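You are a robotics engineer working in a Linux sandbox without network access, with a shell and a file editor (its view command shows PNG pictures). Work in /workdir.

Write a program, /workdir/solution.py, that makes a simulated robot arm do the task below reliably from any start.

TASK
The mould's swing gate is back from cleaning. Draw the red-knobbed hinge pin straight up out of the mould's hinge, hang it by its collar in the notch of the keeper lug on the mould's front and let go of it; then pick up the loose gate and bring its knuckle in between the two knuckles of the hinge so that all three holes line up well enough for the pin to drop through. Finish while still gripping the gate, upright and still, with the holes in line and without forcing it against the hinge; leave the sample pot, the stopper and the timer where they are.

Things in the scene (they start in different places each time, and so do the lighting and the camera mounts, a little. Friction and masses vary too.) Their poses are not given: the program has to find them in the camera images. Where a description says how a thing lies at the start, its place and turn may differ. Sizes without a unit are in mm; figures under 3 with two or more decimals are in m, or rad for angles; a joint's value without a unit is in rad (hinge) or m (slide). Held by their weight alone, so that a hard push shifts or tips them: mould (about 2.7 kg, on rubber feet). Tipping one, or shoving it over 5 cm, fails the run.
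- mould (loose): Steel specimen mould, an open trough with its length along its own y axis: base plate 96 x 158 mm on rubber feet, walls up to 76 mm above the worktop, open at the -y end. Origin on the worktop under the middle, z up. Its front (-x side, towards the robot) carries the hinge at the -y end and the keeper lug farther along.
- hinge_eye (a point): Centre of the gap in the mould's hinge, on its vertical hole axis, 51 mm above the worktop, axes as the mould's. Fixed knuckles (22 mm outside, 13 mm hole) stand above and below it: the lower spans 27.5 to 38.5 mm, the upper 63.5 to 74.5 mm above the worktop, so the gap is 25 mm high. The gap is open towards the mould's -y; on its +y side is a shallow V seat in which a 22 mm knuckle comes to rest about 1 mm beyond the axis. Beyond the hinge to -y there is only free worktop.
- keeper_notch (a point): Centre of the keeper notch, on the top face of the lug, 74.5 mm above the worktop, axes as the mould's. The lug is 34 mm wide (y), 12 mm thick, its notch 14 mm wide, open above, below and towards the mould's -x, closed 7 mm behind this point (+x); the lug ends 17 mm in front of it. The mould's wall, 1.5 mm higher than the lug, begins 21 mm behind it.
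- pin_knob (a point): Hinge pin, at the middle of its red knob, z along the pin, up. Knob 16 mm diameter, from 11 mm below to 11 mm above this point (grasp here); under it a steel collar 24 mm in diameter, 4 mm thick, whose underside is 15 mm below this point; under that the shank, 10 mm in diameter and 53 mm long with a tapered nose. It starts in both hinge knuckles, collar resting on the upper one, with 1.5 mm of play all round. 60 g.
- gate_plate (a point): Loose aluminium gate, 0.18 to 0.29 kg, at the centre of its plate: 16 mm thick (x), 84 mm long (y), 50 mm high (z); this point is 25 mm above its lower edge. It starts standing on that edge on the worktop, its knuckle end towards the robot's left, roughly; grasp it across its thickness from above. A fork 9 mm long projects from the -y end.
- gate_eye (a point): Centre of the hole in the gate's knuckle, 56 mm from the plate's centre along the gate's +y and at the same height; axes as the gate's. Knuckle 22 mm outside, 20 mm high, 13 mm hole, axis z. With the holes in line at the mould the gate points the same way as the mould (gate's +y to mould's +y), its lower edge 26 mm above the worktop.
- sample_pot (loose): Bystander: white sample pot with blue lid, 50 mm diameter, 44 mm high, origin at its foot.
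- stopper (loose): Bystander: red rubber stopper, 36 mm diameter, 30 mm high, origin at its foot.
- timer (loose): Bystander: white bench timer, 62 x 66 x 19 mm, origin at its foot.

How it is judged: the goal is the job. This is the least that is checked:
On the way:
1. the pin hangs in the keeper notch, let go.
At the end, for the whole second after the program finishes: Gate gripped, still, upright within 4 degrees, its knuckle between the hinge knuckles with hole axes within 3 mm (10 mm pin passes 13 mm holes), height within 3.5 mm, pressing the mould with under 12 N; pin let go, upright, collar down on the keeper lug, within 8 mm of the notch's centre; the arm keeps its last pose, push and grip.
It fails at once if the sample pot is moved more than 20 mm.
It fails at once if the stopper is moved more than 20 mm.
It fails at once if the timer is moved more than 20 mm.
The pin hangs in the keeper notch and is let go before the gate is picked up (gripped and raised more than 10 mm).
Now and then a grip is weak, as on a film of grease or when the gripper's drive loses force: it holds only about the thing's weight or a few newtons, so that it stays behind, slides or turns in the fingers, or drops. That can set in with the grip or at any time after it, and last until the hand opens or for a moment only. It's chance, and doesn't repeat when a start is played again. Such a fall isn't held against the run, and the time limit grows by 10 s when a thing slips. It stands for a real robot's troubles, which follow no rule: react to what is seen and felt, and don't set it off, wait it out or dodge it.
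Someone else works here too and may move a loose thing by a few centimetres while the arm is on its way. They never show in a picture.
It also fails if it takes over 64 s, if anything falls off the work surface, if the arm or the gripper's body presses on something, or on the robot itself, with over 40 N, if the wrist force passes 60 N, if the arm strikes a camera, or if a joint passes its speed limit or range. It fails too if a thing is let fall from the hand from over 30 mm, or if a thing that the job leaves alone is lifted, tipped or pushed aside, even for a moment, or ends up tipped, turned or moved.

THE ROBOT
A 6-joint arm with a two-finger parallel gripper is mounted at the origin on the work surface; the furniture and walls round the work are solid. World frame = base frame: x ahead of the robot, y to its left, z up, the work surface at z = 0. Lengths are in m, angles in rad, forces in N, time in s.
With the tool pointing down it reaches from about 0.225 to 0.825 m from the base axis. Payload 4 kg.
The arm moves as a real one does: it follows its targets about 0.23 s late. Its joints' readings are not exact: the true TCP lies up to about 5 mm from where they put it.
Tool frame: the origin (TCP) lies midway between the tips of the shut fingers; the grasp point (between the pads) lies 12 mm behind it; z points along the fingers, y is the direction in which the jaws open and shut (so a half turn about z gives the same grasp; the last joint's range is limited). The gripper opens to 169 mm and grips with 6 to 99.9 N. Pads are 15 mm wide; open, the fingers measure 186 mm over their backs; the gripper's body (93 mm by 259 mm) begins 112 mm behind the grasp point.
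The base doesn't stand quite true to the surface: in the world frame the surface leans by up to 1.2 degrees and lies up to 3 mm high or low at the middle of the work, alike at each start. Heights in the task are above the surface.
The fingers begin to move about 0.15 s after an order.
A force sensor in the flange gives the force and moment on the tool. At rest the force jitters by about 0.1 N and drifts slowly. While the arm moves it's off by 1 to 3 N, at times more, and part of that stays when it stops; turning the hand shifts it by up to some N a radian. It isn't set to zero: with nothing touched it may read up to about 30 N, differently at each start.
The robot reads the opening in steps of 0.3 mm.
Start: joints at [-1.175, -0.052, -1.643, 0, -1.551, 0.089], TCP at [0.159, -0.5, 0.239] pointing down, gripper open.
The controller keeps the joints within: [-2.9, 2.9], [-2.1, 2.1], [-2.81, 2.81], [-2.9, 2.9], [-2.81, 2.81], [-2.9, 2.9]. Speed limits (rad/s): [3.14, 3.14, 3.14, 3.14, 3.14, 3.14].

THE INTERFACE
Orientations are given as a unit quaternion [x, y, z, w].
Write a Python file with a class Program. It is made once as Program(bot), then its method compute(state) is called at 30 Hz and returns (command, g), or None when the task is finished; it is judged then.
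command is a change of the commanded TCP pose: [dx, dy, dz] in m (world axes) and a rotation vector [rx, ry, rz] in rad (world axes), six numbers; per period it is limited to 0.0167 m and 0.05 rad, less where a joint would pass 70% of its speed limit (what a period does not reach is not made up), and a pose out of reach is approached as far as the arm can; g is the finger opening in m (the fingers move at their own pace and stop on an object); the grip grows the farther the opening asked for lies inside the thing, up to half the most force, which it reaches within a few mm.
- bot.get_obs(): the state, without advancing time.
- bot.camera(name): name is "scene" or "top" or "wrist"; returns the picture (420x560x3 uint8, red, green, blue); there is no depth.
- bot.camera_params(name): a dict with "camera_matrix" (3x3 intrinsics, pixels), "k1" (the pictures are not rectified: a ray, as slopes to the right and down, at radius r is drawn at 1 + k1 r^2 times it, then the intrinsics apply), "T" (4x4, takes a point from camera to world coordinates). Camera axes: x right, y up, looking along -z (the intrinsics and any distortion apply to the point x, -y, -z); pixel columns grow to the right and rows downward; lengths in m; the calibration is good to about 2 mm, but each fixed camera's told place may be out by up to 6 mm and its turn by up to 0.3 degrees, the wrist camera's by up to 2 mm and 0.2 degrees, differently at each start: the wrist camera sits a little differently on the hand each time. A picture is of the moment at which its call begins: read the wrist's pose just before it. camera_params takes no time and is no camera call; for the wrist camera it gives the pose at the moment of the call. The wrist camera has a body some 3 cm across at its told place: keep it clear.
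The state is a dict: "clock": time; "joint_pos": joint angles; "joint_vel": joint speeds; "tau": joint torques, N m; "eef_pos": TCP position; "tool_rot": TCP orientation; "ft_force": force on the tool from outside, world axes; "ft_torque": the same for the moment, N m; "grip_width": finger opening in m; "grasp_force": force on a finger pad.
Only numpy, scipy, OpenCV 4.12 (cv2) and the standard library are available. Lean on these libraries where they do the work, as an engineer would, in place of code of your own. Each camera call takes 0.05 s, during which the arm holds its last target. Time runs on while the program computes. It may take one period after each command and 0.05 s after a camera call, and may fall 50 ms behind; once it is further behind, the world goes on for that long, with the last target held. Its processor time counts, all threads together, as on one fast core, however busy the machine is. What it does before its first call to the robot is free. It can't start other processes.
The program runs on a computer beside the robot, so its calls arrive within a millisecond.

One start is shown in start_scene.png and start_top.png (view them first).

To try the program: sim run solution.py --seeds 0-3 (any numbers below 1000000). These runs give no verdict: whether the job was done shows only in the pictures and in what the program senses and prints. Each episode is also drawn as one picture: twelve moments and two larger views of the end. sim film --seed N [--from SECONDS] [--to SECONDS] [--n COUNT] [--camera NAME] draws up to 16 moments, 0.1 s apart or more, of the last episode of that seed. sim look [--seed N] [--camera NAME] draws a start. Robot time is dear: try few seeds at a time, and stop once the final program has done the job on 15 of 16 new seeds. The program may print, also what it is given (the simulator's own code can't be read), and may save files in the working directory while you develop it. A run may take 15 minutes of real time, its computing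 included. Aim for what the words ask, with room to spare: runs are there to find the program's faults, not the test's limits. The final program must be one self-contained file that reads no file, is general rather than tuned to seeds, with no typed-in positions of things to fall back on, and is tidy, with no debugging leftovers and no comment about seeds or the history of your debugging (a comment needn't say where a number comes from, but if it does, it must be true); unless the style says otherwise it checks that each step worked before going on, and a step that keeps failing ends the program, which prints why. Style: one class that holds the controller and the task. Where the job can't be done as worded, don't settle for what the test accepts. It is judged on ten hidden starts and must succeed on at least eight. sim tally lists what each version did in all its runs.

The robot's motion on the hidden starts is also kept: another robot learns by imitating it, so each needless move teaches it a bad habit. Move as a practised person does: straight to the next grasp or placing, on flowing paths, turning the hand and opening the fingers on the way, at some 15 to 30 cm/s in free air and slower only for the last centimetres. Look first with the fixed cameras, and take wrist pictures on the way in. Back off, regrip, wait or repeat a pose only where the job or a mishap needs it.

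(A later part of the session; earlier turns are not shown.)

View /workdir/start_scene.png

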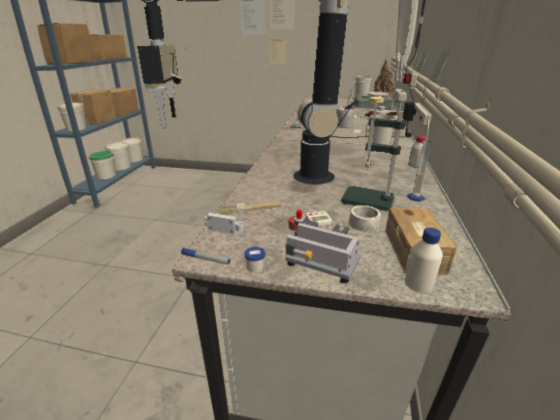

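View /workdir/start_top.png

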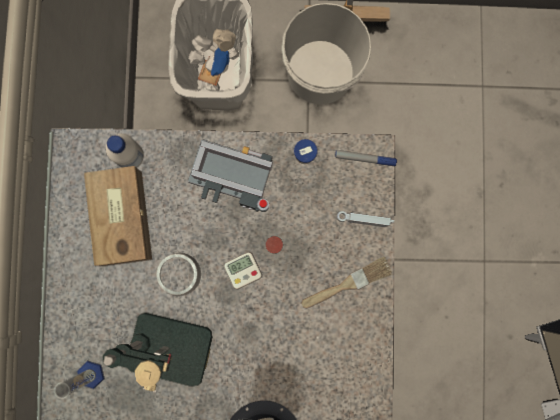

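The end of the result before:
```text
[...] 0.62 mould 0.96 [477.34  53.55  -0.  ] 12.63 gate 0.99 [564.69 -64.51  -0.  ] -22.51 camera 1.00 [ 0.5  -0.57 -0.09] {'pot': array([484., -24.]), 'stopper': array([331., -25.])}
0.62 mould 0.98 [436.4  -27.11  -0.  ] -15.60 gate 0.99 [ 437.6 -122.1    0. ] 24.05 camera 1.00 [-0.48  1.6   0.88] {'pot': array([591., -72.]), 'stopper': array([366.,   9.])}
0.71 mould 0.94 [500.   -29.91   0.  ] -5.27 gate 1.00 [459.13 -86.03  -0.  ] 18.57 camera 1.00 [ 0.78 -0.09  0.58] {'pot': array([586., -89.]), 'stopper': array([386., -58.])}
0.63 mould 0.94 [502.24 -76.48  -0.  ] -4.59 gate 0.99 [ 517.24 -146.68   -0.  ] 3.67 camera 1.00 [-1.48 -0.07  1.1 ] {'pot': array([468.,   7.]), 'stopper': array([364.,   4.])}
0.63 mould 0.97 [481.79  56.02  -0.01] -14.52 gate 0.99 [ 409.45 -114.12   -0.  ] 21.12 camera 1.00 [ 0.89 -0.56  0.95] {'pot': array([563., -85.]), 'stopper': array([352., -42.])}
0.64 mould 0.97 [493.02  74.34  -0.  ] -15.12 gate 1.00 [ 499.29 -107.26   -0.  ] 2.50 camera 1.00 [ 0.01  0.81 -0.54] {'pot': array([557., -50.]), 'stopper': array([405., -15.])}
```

```bash
cd /workdir; cat > go.sh <<'E'
cat solution.py devtail.py $2 > dev.py; sim run dev.py --seeds $1
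E
cat > show.py <<'E'
import pickle,glob,sys,numpy as np
np.set_printoptions(precision=1, suppress=True, linewidth=200)
def load(k=-1):
    fs=sorted(glob.glob('runs/*'));return pickle.load(open(fs[int(k)] if len(str(k))<5 else f'runs/{k}.pk','rb'))
if __name__=='__main__':
    L,V,S=load(sys.argv[1])
    if 'l' in sys.argv[2]: print('\n'.join(l for l in L if 'q' in sys.argv[2] or ' q ' not in l))
    if 's' in sys.argv[2]:
        a,b,k=map(float,sys.argv[3:6])
        for s in [s for s in S if a<=s['clock']<=b][::int(k)]: print(f"{s['clock']:.2f}",s['eef_pos']*1e3,(s['goal'][:3]-s['eef_pos'])*1e3,s['corr'][:3]*1e3,s['ft_force'],f"w{s['grip_width']*1e3:.1f} f{s['grasp_force']:.0f} cpu{s['cpu']*1e3:.0f}")
E
time bash go.sh 0; python3 show.py -1 lqs 0 99 4
```

```text
seed 0: ran (16.92 s, 0.45 s of it while the program computed)
  peaks (forces smoothed over 0.04 s; joint_speed as a share of its limit): {'wrist_N': 9.33, 'joint_speed': 0.24}
  printed:
    0.00 mould 0.99 [423.58   4.01  -0.  ] -16.89
    0.00 gate 0.99 [461.93 -86.6    0.  ] -30.70
    0.50 camera 1.00 [ 0.8  -0.67  0.16]
    4.48 pin 0.35 [-0.31 -0.47 89.5 ] [-0.83 -0.43 -6.08]
    8.62 pin end True [ -7.45 108.1   90.76]
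    9.08 pin hung 0.11 [ -7.44 109.24  89.49]
    12.28 gate held 1.00 [52.17 -0.51 24.66] [ 61.52 -75.54  -0.69]
    12.28 swing 28.00 0.03 {'pot': (array([ 0.59, -0.08,  0.04]), 0.0), 'stopper': (array([ 0.4 , -0.05,  0.03]), 0.0)}
    12.73 leg True [ 57.66 -75.95   3.79]
    14.13 leg True [ 17.26 -29.56  30.13]
    14.63 leg True [ 13.91 -26.95  25.52]
    15.52 leg False [  6.97 -11.86  26.83]
    Done: the pin hangs in the keeper and the gate's hole is in line.
    ID 1799213772988259075
seed 0 drawn, picture: /workdir/pics/film_24_0.png
1 run
0.00 mould 0.99 [423.58   4.01  -0.  ] -16.89
0.00 gate 0.99 [461.93 -86.6    0.  ] -30.70
0.50 camera 1.00 [ 0.8  -0.67  0.16]
2.88     q 1.00 67
2.88   mould [423.94   1.8    0.4 ] [-0.91  0.15] -16.67 0.50
3.13     q 1.00 98
3.13   mould [424.15   1.61   0.1 ] [-1.06  0.42] -16.70 0.32
3.38     q 1.00 108
3.38   mould [424.     1.55   0.26] [-1.02  0.57] -16.75 0.22
3.63     q 0.99 108
3.63   mould [423.98   1.55   0.34] [-1.03  0.63] -16.75 0.18
3.88     q 0.96 108
3.88   mould [424.01   1.56   0.24] [-1.03  0.68] -16.75 0.15
4.13     q 0.96 104
4.13   mould [423.91   1.42   0.31] [-1.05  0.75] -16.79 0.13
4.48     q 0.96 108
4.48   mould [423.96   1.44   0.31] [-1.05  0.78] -16.76 0.11
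4.48 pin 0.35 [-0.31 -0.47 89.5 ] [-0.83 -0.43 -6.08]
4.53     q 0.96 108
4.53   mould [423.94   1.42   0.32] [-1.05  0.8 ] -16.77 0.10
4.53   pin in hand 0.62 [-0.95 -0.54 -7.62]
4.75     q 0.97 108
4.75   mould [424.01   1.41   0.24] [-1.06  0.8 ] -16.75 0.10
4.75   pin in hand 0.61 [-0.93 -0.42 -7.87]
5.00     q 0.94 108
5.00   mould [424.08   1.37   0.16] [-1.08  0.79] -16.75 0.09
5.00   pin in hand 0.50 [-0.7  -0.51  4.92]
5.25     q 0.96 112
5.25   mould [424.1    1.34   0.29] [-1.1  0.8] -16.77 0.09
5.25   pin in hand 0.00 [-0.83 -0.43 -6.08]
5.50     q 0.99 112
5.50   mould [424.12   1.35   0.37] [-1.1  0.8] -16.78 0.08
5.50   pin in hand 0.00 [-0.83 -0.43 -6.08]
5.75     q 0.99 116
5.75   mould [424.05   1.24   0.45] [-1.09  0.8 ] -16.81 0.08
5.75   pin in hand 0.00 [-0.83 -0.43 -6.08]
6.00     q 0.97 120
6.00   mould [424.23   1.32   0.14] [-1.1   0.79] -16.77 0.08
6.00   pin in hand 0.00 [-0.83 -0.43 -6.08]
6.25     q 0.99 137
6.25   mould [424.26   1.44   0.05] [-1.11  0.78] -16.78 0.08
6.25   pin in hand 0.00 [-0.83 -0.43 -6.08]
6.50     q 0.94 122
6.50   mould [424.31   1.45  -0.09] [-1.12  0.76] -16.74 0.07
6.50   pin in hand 0.00 [-0.83 -0.43 -6.08]
6.75     q 0.95 110
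6.75   mould [424.3    1.87   0.39] [-1.1   0.75] -16.72 0.07
6.75   pin in hand 0.00 [-0.83 -0.43 -6.08]
7.00     q 0.93 103
7.00   mould [424.28   1.93   0.49] [-1.09  0.74] -16.71 0.07
7.00   pin in hand 0.00 [-0.83 -0.43 -6.08]
7.25     q 0.93 100
7.25   mould [424.29   1.95   0.34] [-1.08  0.74] -16.72 0.07
7.25   pin in hand 0.00 [-0.83 -0.43 -6.08]
7.50     q 0.93 94
7.50   mould [424.21   1.93   0.41] [-1.07  0.73] -16.72 0.07
7.50   pin in hand 0.00 [-0.83 -0.43 -6.08]
7.75     q 0.84 88
7.75   mould [424.21   1.98   0.43] [-1.05  0.72] -16.70 0.07
7.75   pin in hand 0.00 [-0.83 -0.43 -6.08]
8.00     q 0.89 79
8.00   mould [424.12   2.05   0.36] [-1.05  0.72] -16.75 0.07
8.00   pin in hand 0.00 [-0.83 -0.43 -6.08]
8.25     q 0.92 76
8.25   mould [424.25   1.89   0.27] [-1.04  0.71] -16.66 0.07
8.25   pin in hand 0.00 [-0.83 -0.43 -6.08]
8.50     q 0.91 76
8.50   mould [424.12   2.03   0.29] [-1.03  0.71] -16.72 0.07
8.50   pin in hand 0.00 [-0.83 -0.43 -6.08]
8.62 pin end True [ -7.45 108.1   90.76]
9.08     q 0.87 82
9.08   mould [424.25   1.93   0.4 ] [-1.02  0.7 ] -16.62 0.07
9.08 pin hung 0.11 [ -7.44 109.24  89.49]
9.13     q 0.99 72
9.13   gate [462.42 -86.9    2.15] -30.49 -0.01
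9.18     q 0.87 84
9.18   mould [424.15   1.97   0.44] [-1.    0.69] -16.67 0.07
9.40     q 0.87 86
9.40   mould [423.91   2.06   0.75] [-0.99  0.69] -16.74 0.07
9.65     q 0.93 111
9.65   mould [424.04   1.99   0.54] [-0.98  0.69] -16.73 0.06
9.90     q 0.98 139
9.90   mould [424.     1.51   0.08] [-0.99  0.68] -16.75 0.06
10.15     q 0.95 110
10.15   mould [424.04   1.37   0.19] [-1.    0.68] -16.71 0.06
10.40     q 1.00 36
10.40   gate [461.74 -89.07   1.97] -30.30 0.06
10.40     q 0.95 57
10.40   mould [424.06   1.37   0.08] [-1.    0.68] -16.79 0.06
10.65     q 1.00 62
10.65   gate [461.67 -89.58   1.03] -30.29 -0.77
10.65     q 1.00 31
10.65   mould [423.89   0.35  -0.41] [-1.    0.68] -16.64 0.06
10.90     q 1.00 68
10.90   gate [461.55 -89.8    0.47] -30.30 -0.85
11.15     q 1.00 68
11.15   gate [461.48 -89.83   0.49] -30.28 -0.83
11.40     q 1.00 66
11.40   gate [461.44 -89.81   0.55] -30.31 -0.77
11.65     q 1.00 64
11.65   gate [461.42 -89.77   0.62] -30.31 -0.69
11.90     q 1.00 62
11.90   gate [461.39 -89.73   0.63] -30.28 -0.68
12.28 gate held 1.00 [52.17 -0.51 24.66] [ 61.52 -75.54  -0.69]
12.28 swing 28.00 0.03 {'pot': (array([ 0.59, -0.08,  0.04]), 0.0), 'stopper': (array([ 0.4 , -0.05,  0.03]), 0.0)}
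12.33   gate in hand 1.00 [ 0.03 -0.88  0.29] [-1.38 -0.09 -0.14]
12.55   gate in hand 1.00 [ 0.03 -0.86  0.32] [-1.37 -0.08 -0.13]
12.73 leg True [ 57.66 -75.95   3.79]
12.80   gate in hand 1.00 [ 0.04 -0.97  0.15] [-1.45 -0.05 -0.15]
13.05   gate in hand 1.00 [ 0.06 -0.91  0.33] [-1.43 -0.09 -0.13]
13.30   gate in hand 1.00 [ 0.02 -0.87  0.53] [-1.44 -0.06 -0.12]
13.55   gate in hand 1.00 [ 0.02 -0.86  0.54] [-1.44 -0.05 -0.13]
13.80     q 0.92 25
13.80   mould [423.67   0.29  -0.36] [-1.    0.68] -16.68 0.06
13.80   gate in hand 1.00 [ 0.03 -0.89  0.71] [-1.54 -0.08 -0.07]
14.05     q 0.92 37
14.05   mould [423.83   0.29  -0.38] [-1.01  0.68] -16.60 0.06
14.05   gate in hand 1.00 [ 0.08 -0.96  0.55] [-1.57 -0.09 -0.09]
14.13 leg True [ 17.26 -29.56  30.13]
14.30     q 1.00 37
14.30   mould [423.74   0.34  -0.  ] [-1.    0.68] -16.61 0.06
14.30   gate in hand 1.00 [ 0.07 -0.93  0.46] [-1.53 -0.09 -0.08]
14.55     q 1.00 36
14.55   mould [423.7    0.33   0.15] [-1.    0.68] -16.58 0.06
14.55   gate in hand 1.00 [ 0.02 -0.97  0.58] [-1.62 -0.09 -0.07]
14.63 leg True [ 13.91 -26.95  25.52]
14.80     q 1.00 36
14.80   mould [423.68   0.35   0.13] [-0.99  0.68] -16.61 0.06
14.80   gate in hand 1.00 [ 0.07 -1.    0.61] [-1.64 -0.08 -0.08]
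15.05     q 0.88 43
15.05   mould [423.82   0.49  -0.11] [-0.99  0.68] -16.63 0.06
15.05   gate in hand 1.00 [ 0.07 -1.01  0.42] [-1.58 -0.07 -0.09]
15.30     q 0.85 46
15.30   mould [423.94   0.78  -0.17] [-0.99  0.68] -16.68 0.06
15.30   gate in hand 0.75 [ 0.05 -0.81  1.05] [-1.52 -0.09 -0.09]
15.52 leg False [  6.97 -11.86  26.83]
0.00 [ 160.8 -500.3  238.3] [ 0.4  0.8 -0.1] [-0.  0. -0.] [  4.    7.3 -12.3] w169.1 f0 cpu779
0.68 [ 160.8 -500.3  238.7] [ 6.1 11.7 -1.9] [ 0.   0.1 -0.1] [  3.6   7.1 -12.7] w169.1 f0 cpu2
0.82 [ 161.2 -496.9  239.7] [18.  31.9 -5.9] [ 1.3  1.1 -1.4] [  2.6   6.1 -11.6] w149.7 f0 cpu3
0.95 [ 169.2 -481.4  236.9] [26.9 48.9 -7.3] [ 1.7  0.5 -1.5] [  2.3   5.4 -12.6] w116.7 f0 cpu1
1.08 [ 182.9 -457.1  233.4] [30.3 57.5 -8.1] [ 1.3 -0.1 -1.6] [  2.3   7.5 -12.2] w83.2 f0 cpu2
1.22 [ 199.  -427.8  229.7] [31.3 61.1 -8.7] [ 0.7 -0.4 -1.9] [  3.    7.4 -13.1] w49.3 f0 cpu1
1.35 [ 215.7 -396.5  225.5] [31.8 62.6 -8.7] [ 0.2 -0.6 -2.1] [  1.    7.3 -13.5] w33.3 f0 cpu1
1.48 [ 232.7 -364.6  221.1] [31.9 63.6 -8.6] [-0.3 -0.5 -2.2] [  0.6   6.9 -12.1] w32.0 f0 cpu2
1.62 [ 250.  -332.4  216.7] [31.8 64.3 -8.4] [-0.9 -0.1 -2.2] [ -0.1   6.5 -11.8] w32.0 f0 cpu2
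1.75 [ 266.8 -299.3  212.2] [32.1 64.1 -8.2] [-1.2 -0.  -2.2] [ -0.5   6.7 -13.3] w32.0 f0 cpu1
1.88 [ 283.8 -266.1  207.9] [32.3 63.8 -8.1] [-1.6 -0.1 -2.1] [ -0.6   4.9 -12.7] w32.0 f0 cpu1
2.02 [ 300.5 -232.9  203.6] [32.7 63.5 -8.1] [-1.7 -0.2 -2. ] [ -1.5   4.6 -12.2] w32.0 f0 cpu1
2.15 [ 316.7 -199.6  199.3] [33.6 63.1 -8.1] [-1.4 -0.6 -1.9] [ -2.4   4.6 -12.9] w32.0 f0 cpu1
2.28 [ 333.9 -167.   195.1] [33.6 63.3 -8.2] [-1.2 -0.8 -1.9] [ -0.7   4.1 -12.7] w32.0 f0 cpu1
2.42 [ 351.3 -134.3  191.6] [33.2 63.4 -9.2] [-1.2 -0.8 -2.3] [ -1.4   2.3 -12.1] w32.0 f0 cpu0
2.55 [ 367.2 -100.9  185.2] [ 31.8  57.6 -12.9] [-0.6 -1.2 -1.6] [ -1.7   1.3 -12.9] w32.0 f0 cpu1
2.68 [382.8 -70.4 178.1] [ 26.8  47.4 -20.3] [ 0.3 -1.5 -0.5] [ -1.4   1.  -12.8] w32.0 f0 cpu1
2.82 [396.4 -44.8 168. ] [ 20.3  35.5 -26. ] [ 0.9 -1.5 -0.1] [ -0.6   1.  -12.2] w32.0 f0 cpu1
3.00 [411.4 -19.8 152.4] [  9.   17.7 -24.9] [ 0.5 -1.5 -1.2] [ -0.4  -0.8 -12.2] w32.0 f0 cpu1
3.13 [416.3 -10.  139.5] [  5.8  11.2 -21.8] [ 0.7 -1.4 -1.3] [ -0.6  -0.2 -12.6] w32.0 f0 cpu25
3.32 [419.1  -3.2 123.8] [  3.4   5.2 -10.6] [ 1.5 -0.7 -0.5] [ -0.3  -0.9 -12.8] w32.0 f0 cpu1
3.50 [421.   -0.2 115.5] [  1.5   2.3 -13.7] [ 1.9 -0.2 -0.1] [ -0.5   0.4 -12.3] w32.0 f0 cpu0
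3.63 [422.    0.9 108.9] [  0.5   1.4 -19.1] [1.9 0.  0.1] [ -0.7  -0.9 -13. ] w32.0 f0 cpu23
3.82 [422.1   1.8  96.9] [  0.4   0.7 -12.3] [2.2 0.1 0.4] [  0.5  -0.5 -12.2] w32.0 f0 cpu1
4.00 [422.2   1.8  88.4] [ 0.3  0.7 -4.9] [2.3 0.4 0.4] [ -1.1   0.3 -12.6] w32.0 f0 cpu1
4.13 [422.4   1.5  85.7] [ 0.1  1.  -2.4] [2.3 0.8 0.1] [  0.   -1.  -12.1] w32.0 f0 cpu23
4.32 [422.6   2.4  84.3] [-0.2  0.1 -1. ] [ 2.2  0.8 -0.1] [ -0.   -0.  -12.6] w32.0 f0 cpu1
4.45 [422.5   2.9  83.7] [-0.1 -0.3 -0.5] [ 2.2  0.5 -0.1] [ -0.2  -0.3 -12.8] w20.0 f0 cpu0
4.68 [422.7   2.9  83.7] [-0.4 -0.2  8. ] [ 2.   0.3 -0.3] [ -0.   -0.8 -11.7] w15.4 f21 cpu1
4.87 [421.    2.6  86.1] [ 1.2  0.4 17.5] [2.8 0.3 1.2] [  0.8  -1.3 -13. ] w16.3 f2 cpu1
5.00 [421.1   2.7  94.7] [ 1.   0.5 20.9] [3.3 0.4 1.4] [ -0.1  -0.7 -13.1] w15.7 f2 cpu35
5.18 [422.4   3.1 109.2] [-0.5  0.4 18.4] [2.9 0.3 0.4] [ -0.7  -1.1 -12.9] w6.8 f0 cpu1
5.37 [422.7   3.4 122.6] [-0.8  0.3 17. ] [ 2.5  0.3 -0.3] [ -0.1  -0.3 -12. ] w6.2 f0 cpu1
5.50 [422.3   3.6 131.3] [-0.5  0.3 14.8] [ 2.4  0.3 -0.7] [ -0.7  -0.7 -13.3] w5.9 f0 cpu33
5.68 [422.1   3.8 141.4] [0.3 2.8 6.2] [ 2.3  0.3 -0.7] [  0.   -0.6 -12.1] w5.9 f0 cpu2
5.87 [421.6   5.9 145.7] [ 4.4 16.3  2.2] [ 2.6  0.3 -0.6] [  0.   -0.9 -12.4] w5.9 f0 cpu3
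6.00 [423.5  13.1 147.5] [ 7.8 32.4  0.1] [ 2.7 -0.1 -0.8] [  0.3  -0.9 -12.1] w5.9 f0 cpu25
6.18 [428.2  33.  147.5] [ 8.5 35.9 -0.3] [ 2.8 -0.6 -0.7] [ -0.4  -2.3 -11.9] w5.9 f0 cpu1
6.37 [434.7  58.4 146.9] [ 6.8 31.5 -0. ] [ 2.3 -1.4 -0.4] [ -0.4  -0.8 -12.6] w5.9 f0 cpu1
6.50 [439.1  75.4 146.7] [ 5.6 28.3 -0.2] [ 1.7 -2.2 -0.3] [ -0.9  -0.7 -12.6] w5.9 f0 cpu31
6.68 [442.6  93.  146.5] [ 3.3 15.5 -0.1] [ 1.7 -1.8 -0.2] [  0.4  -0.2 -12.5] w5.9 f0 cpu1
6.87 [444.6 102.8 146.4] [1.4 6.9 0.3] [ 1.9 -1.  -0.2] [ -0.6   0.2 -12.5] w5.9 f0 cpu1
7.00 [445.3 106.1 146.5] [0.8 3.9 0.3] [ 2.  -0.3 -0.2] [ -0.7   0.  -12.6] w5.9 f0 cpu29
7.18 [445.9 108.4 146.7] [ 0.4  1.7 -8.1] [ 2.1  0.1 -0.2] [ -0.8  -0.1 -12. ] w5.9 f0 cpu1
7.37 [447.3 109.6 143.4] [ -0.9   0.3 -16.8] [ 1.4  0.2 -1.3] [ -0.3  -0.2 -11.9] w5.9 f0 cpu1
7.50 [447.9 109.7 135.2] [ -1.2   0.  -20.5] [ 0.6  0.3 -1.2] [  0.3  -0.1 -11.4] w5.9 f0 cpu22
7.68 [446.1 108.6 121.1] [  0.9   1.  -18.4] [ 1.2  1.  -0.3] [ -0.9  -0.4 -12. ] w5.9 f0 cpu1
7.87 [445.5 109.5 108. ] [  1.5  -0.  -14.4] [2.  1.  0.2] [ -0.1  -0.3 -12.1] w5.9 f0 cpu1
8.00 [446.1 110.  100.2] [  1.   -0.6 -11.9] [2.2 0.6 0.3] [ -0.7  -0.3 -12.1] w5.9 f0 cpu20
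8.18 [446.8 110.3  92.5] [ 0.4 -0.9 -8.2] [2.3 0.2 0.3] [ -0.2  -0.5 -12.1] w5.9 f0 cpu1
8.37 [446.9 110.3  87. ] [ 0.3 -1.  -3.7] [ 2.4 -0.3  0.2] [ -0.4  -1.  -12.5] w5.9 f0 cpu1
8.50 [447.1 109.9  85. ] [ 0.1 -0.5 -1.9] [ 2.4 -0.4  0. ] [  0.1  -0.1 -12.3] w5.9 f0 cpu21
8.68 [447.3 109.2  83.8] [-0.1  0.1 -0.7] [ 2.4 -0.3 -0.1] [ -0.5  -0.4 -12.5] w5.9 f0 cpu1
8.82 [447.3 109.1  83.4] [-0.1  0.3 -0.3] [ 2.3 -0.1 -0.1] [ -0.7  -0.1 -12.7] w11.4 f0 cpu1
8.95 [447.3 109.1  83.3] [-0.1  0.3  5.2] [ 2.3  0.  -0.2] [ -0.7  -0.1 -12.2] w30.2 f0 cpu1
9.08 [447.3 109.1  83.4] [-0.1 -0.5 20.4] [2.8 0.4 0.7] [ -0.8  -0.4 -13.4] w32.0 f0 cpu64
9.37 [447.4 109.   98.2] [ -0.8 -12.2  17.2] [2.7 0.5 1. ] [  0.2   0.  -13.7] w32.0 f0 cpu1
9.55 [447.5 103.2 110.4] [ -2.1 -31.4  11.3] [ 2.3 -0.5  0. ] [ -0.3   0.3 -12.4] w32.0 f0 cpu2
9.73 [447.6  79.9 119.9] [ -3.9 -44.2   3.1] [ 1.5  0.2 -0.9] [ -0.3  -0.  -12.5] w32.0 f0 cpu1
9.87 [447.7  57.5 123.8] [ -5.8 -59.1  -0.1] [-0.1  1.  -2.4] [ -0.7   0.1 -12.8] w32.0 f0 cpu1
10.05 [444.4  17.5 124.4] [ -4.3 -56.3   0.1] [-0.7  2.2 -2.9] [ -0.8   2.  -12.8] w32.0 f0 cpu1
10.23 [440.5 -21.7 124.3] [ -2.  -50.5  -4. ] [-0.1  2.3 -2.9] [ -1.4   1.  -12.1] w32.0 f0 cpu1
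10.37 [438.2 -48.4 123.3] [ -1.  -49.  -13.8] [ 0.7  2.8 -3.2] [ -1.2   0.1 -12.1] w32.0 f0 cpu1
10.55 [437.1 -81.3 115.4] [ -1.  -34.2 -19.3] [ 0.9  2.8 -3.6] [ -0.4   1.8 -11.8] w32.0 f0 cpu1
10.73 [ 436.3 -105.2  101.6] [ -0.8 -21.3 -19.2] [ 1.2  2.8 -3.4] [ -0.9  -0.6 -13. ] w32.0 f0 cpu1
10.87 [ 435.5 -116.2   89.9] [ -0.3 -16.1 -18.4] [ 1.4  2.3 -2.3] [ -1.5  -0.  -12.3] w32.0 f0 cpu1
11.05 [ 434.5 -125.9   75.7] [  0.5  -8.  -10.4] [ 2.   1.3 -0.7] [ -0.5   0.4 -12.6] w32.0 f0 cpu1
11.23 [ 434.8 -130.8   67. ] [  0.1  -3.3 -13.5] [ 2.1  0.7 -0.1] [ -1.1   0.8 -12.6] w32.0 f0 cpu1
11.37 [ 434.9 -132.4   60.2] [ -0.1  -1.9 -18.7] [2.1 0.3 0.1] [ -1.6   0.2 -11.7] w32.0 f0 cpu1
11.55 [ 434.6 -133.4   47.8] [  0.2  -0.9 -18. ] [2.2 0.1 0.4] [ -0.8   0.9 -12.2] w32.0 f0 cpu0
11.73 [ 434.6 -133.9   35.6] [ 0.2 -0.5 -9.9] [ 2.3 -0.1  0.5] [ -0.2  -0.  -12.7] w32.0 f0 cpu1
11.87 [ 434.6 -134.1   29.9] [ 0.1 -0.3 -5. ] [ 2.4 -0.2  0.5] [ -1.5   0.2 -12.7] w32.0 f0 cpu1
12.05 [ 434.9 -134.3   26.7] [-0.2 -0.1 -2. ] [ 2.2 -0.3  0.2] [ -1.2   0.4 -12.8] w32.0 f0 cpu0
12.18 [ 434.9 -134.5   25.8] [-0.2  0.2 -1.1] [ 2.2 -0.1 -0. ] [ -0.9   0.6 -12.5] w31.1 f0 cpu1
12.42 [ 434.9 -134.6   25.4] [-0.2  0.3  2. ] [ 2.1  0.1 -0.3] [-1.7  1.1 -9.2] w15.7 f50 cpu1
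12.55 [ 434.9 -134.6   25.4] [-0.3  0.3 13.6] [2.  0.2 0.1] [-0.9  1.  -9.4] w15.7 f50 cpu25
12.73 [ 431.2 -133.9   29.9] [ 3.3 -0.1 20.7] [ 3.7 -0.   2.1] [ -2.8   0.6 -15.5] w15.7 f50 cpu2
12.92 [ 434.3 -134.5   45.3] [ 0.6  5.1 11.3] [3.8 0.2 1.4] [ -1.2  -0.4 -14.7] w15.7 f50 cpu1
13.05 [ 436.3 -132.8   53. ] [-0.5 11.9  3.7] [2.6 0.6 0.2] [ -0.6  -0.5 -14.4] w15.7 f50 cpu18
13.23 [ 436.1 -125.8   56.7] [ 0.6 13.6 -0.2] [ 2.2  0.6 -0.2] [ -0.6  -0.4 -15.2] w15.7 f50 cpu1
13.42 [ 438.2 -116.8   58.4] [-0.5 13.3 -2.2] [ 1.3  0.6 -1.3] [ -0.3   0.2 -14.5] w15.7 f50 cpu1
13.55 [ 439.  -110.3   58.2] [-0.4 15.6 -2.3] [ 0.3  0.7 -2.2] [ -0.   -0.9 -15. ] w15.7 f50 cpu25
13.73 [ 438.6 -100.5   57. ] [ 0.8 13.  -1.3] [ 0.3  0.6 -2.4] [  0.9  -1.  -14.6] w15.7 f50 cpu1
13.92 [438.8 -91.6  56.1] [ 0.9  8.5 -0.5] [ 0.5  0.6 -2.4] [  0.2  -2.2 -15.2] w15.7 f50 cpu1
14.05 [439.2 -86.1  55.8] [ 0.6  4.3 -0.3] [ 0.6  0.  -2.5] [  0.9  -1.  -14.8] w15.7 f50 cpu33
14.23 [439.  -82.5  54.8] [ 0.8  2.5 -2.3] [ 0.9 -0.3 -2.1] [  1.1  -1.8 -14.3] w15.7 f50 cpu1
14.42 [438.8 -81.1  52.8] [ 0.8  1.4 -0.9] [ 1.5 -0.2 -1.5] [  1.8  -1.5 -14.5] w15.7 f50 cpu1
14.55 [439.  -80.3  51.9] [0.7 0.8 0.1] [ 1.8 -0.1 -1.2] [  1.3  -1.9 -14.6] w15.7 f50 cpu34
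14.73 [439.  -79.8  51.1] [-0.3  5.1  0.8] [ 2.  -0.1 -0.8] [  1.7  -1.7 -15. ] w15.7 f50 cpu1
14.92 [438.5 -77.4  50.4] [-0.9  7.9  1.5] [2.3 0.6 0. ] [  1.9  -2.5 -15.4] w15.7 f50 cpu2
15.05 [438.4 -73.1  50.7] [-1.9  8.9  1. ] [2.1 0.4 0.5] [  1.6  -2.4 -14.2] w15.7 f50 cpu24
15.23 [437.4 -67.   51.8] [-1.8  8.  -0.2] [ 2.  -0.   0.3] [  2.1  -2.4 -14.8] w15.7 f50 cpu1
15.42 [437.5 -63.   52.5] [-2.9  9.2 -1. ] [ 1.4  0.5 -0.1] [  2.3  -4.9 -14.4] w15.7 f50 cpu1

real	0m46.407s
user	0m0.029s
sys	0m0.012s
```

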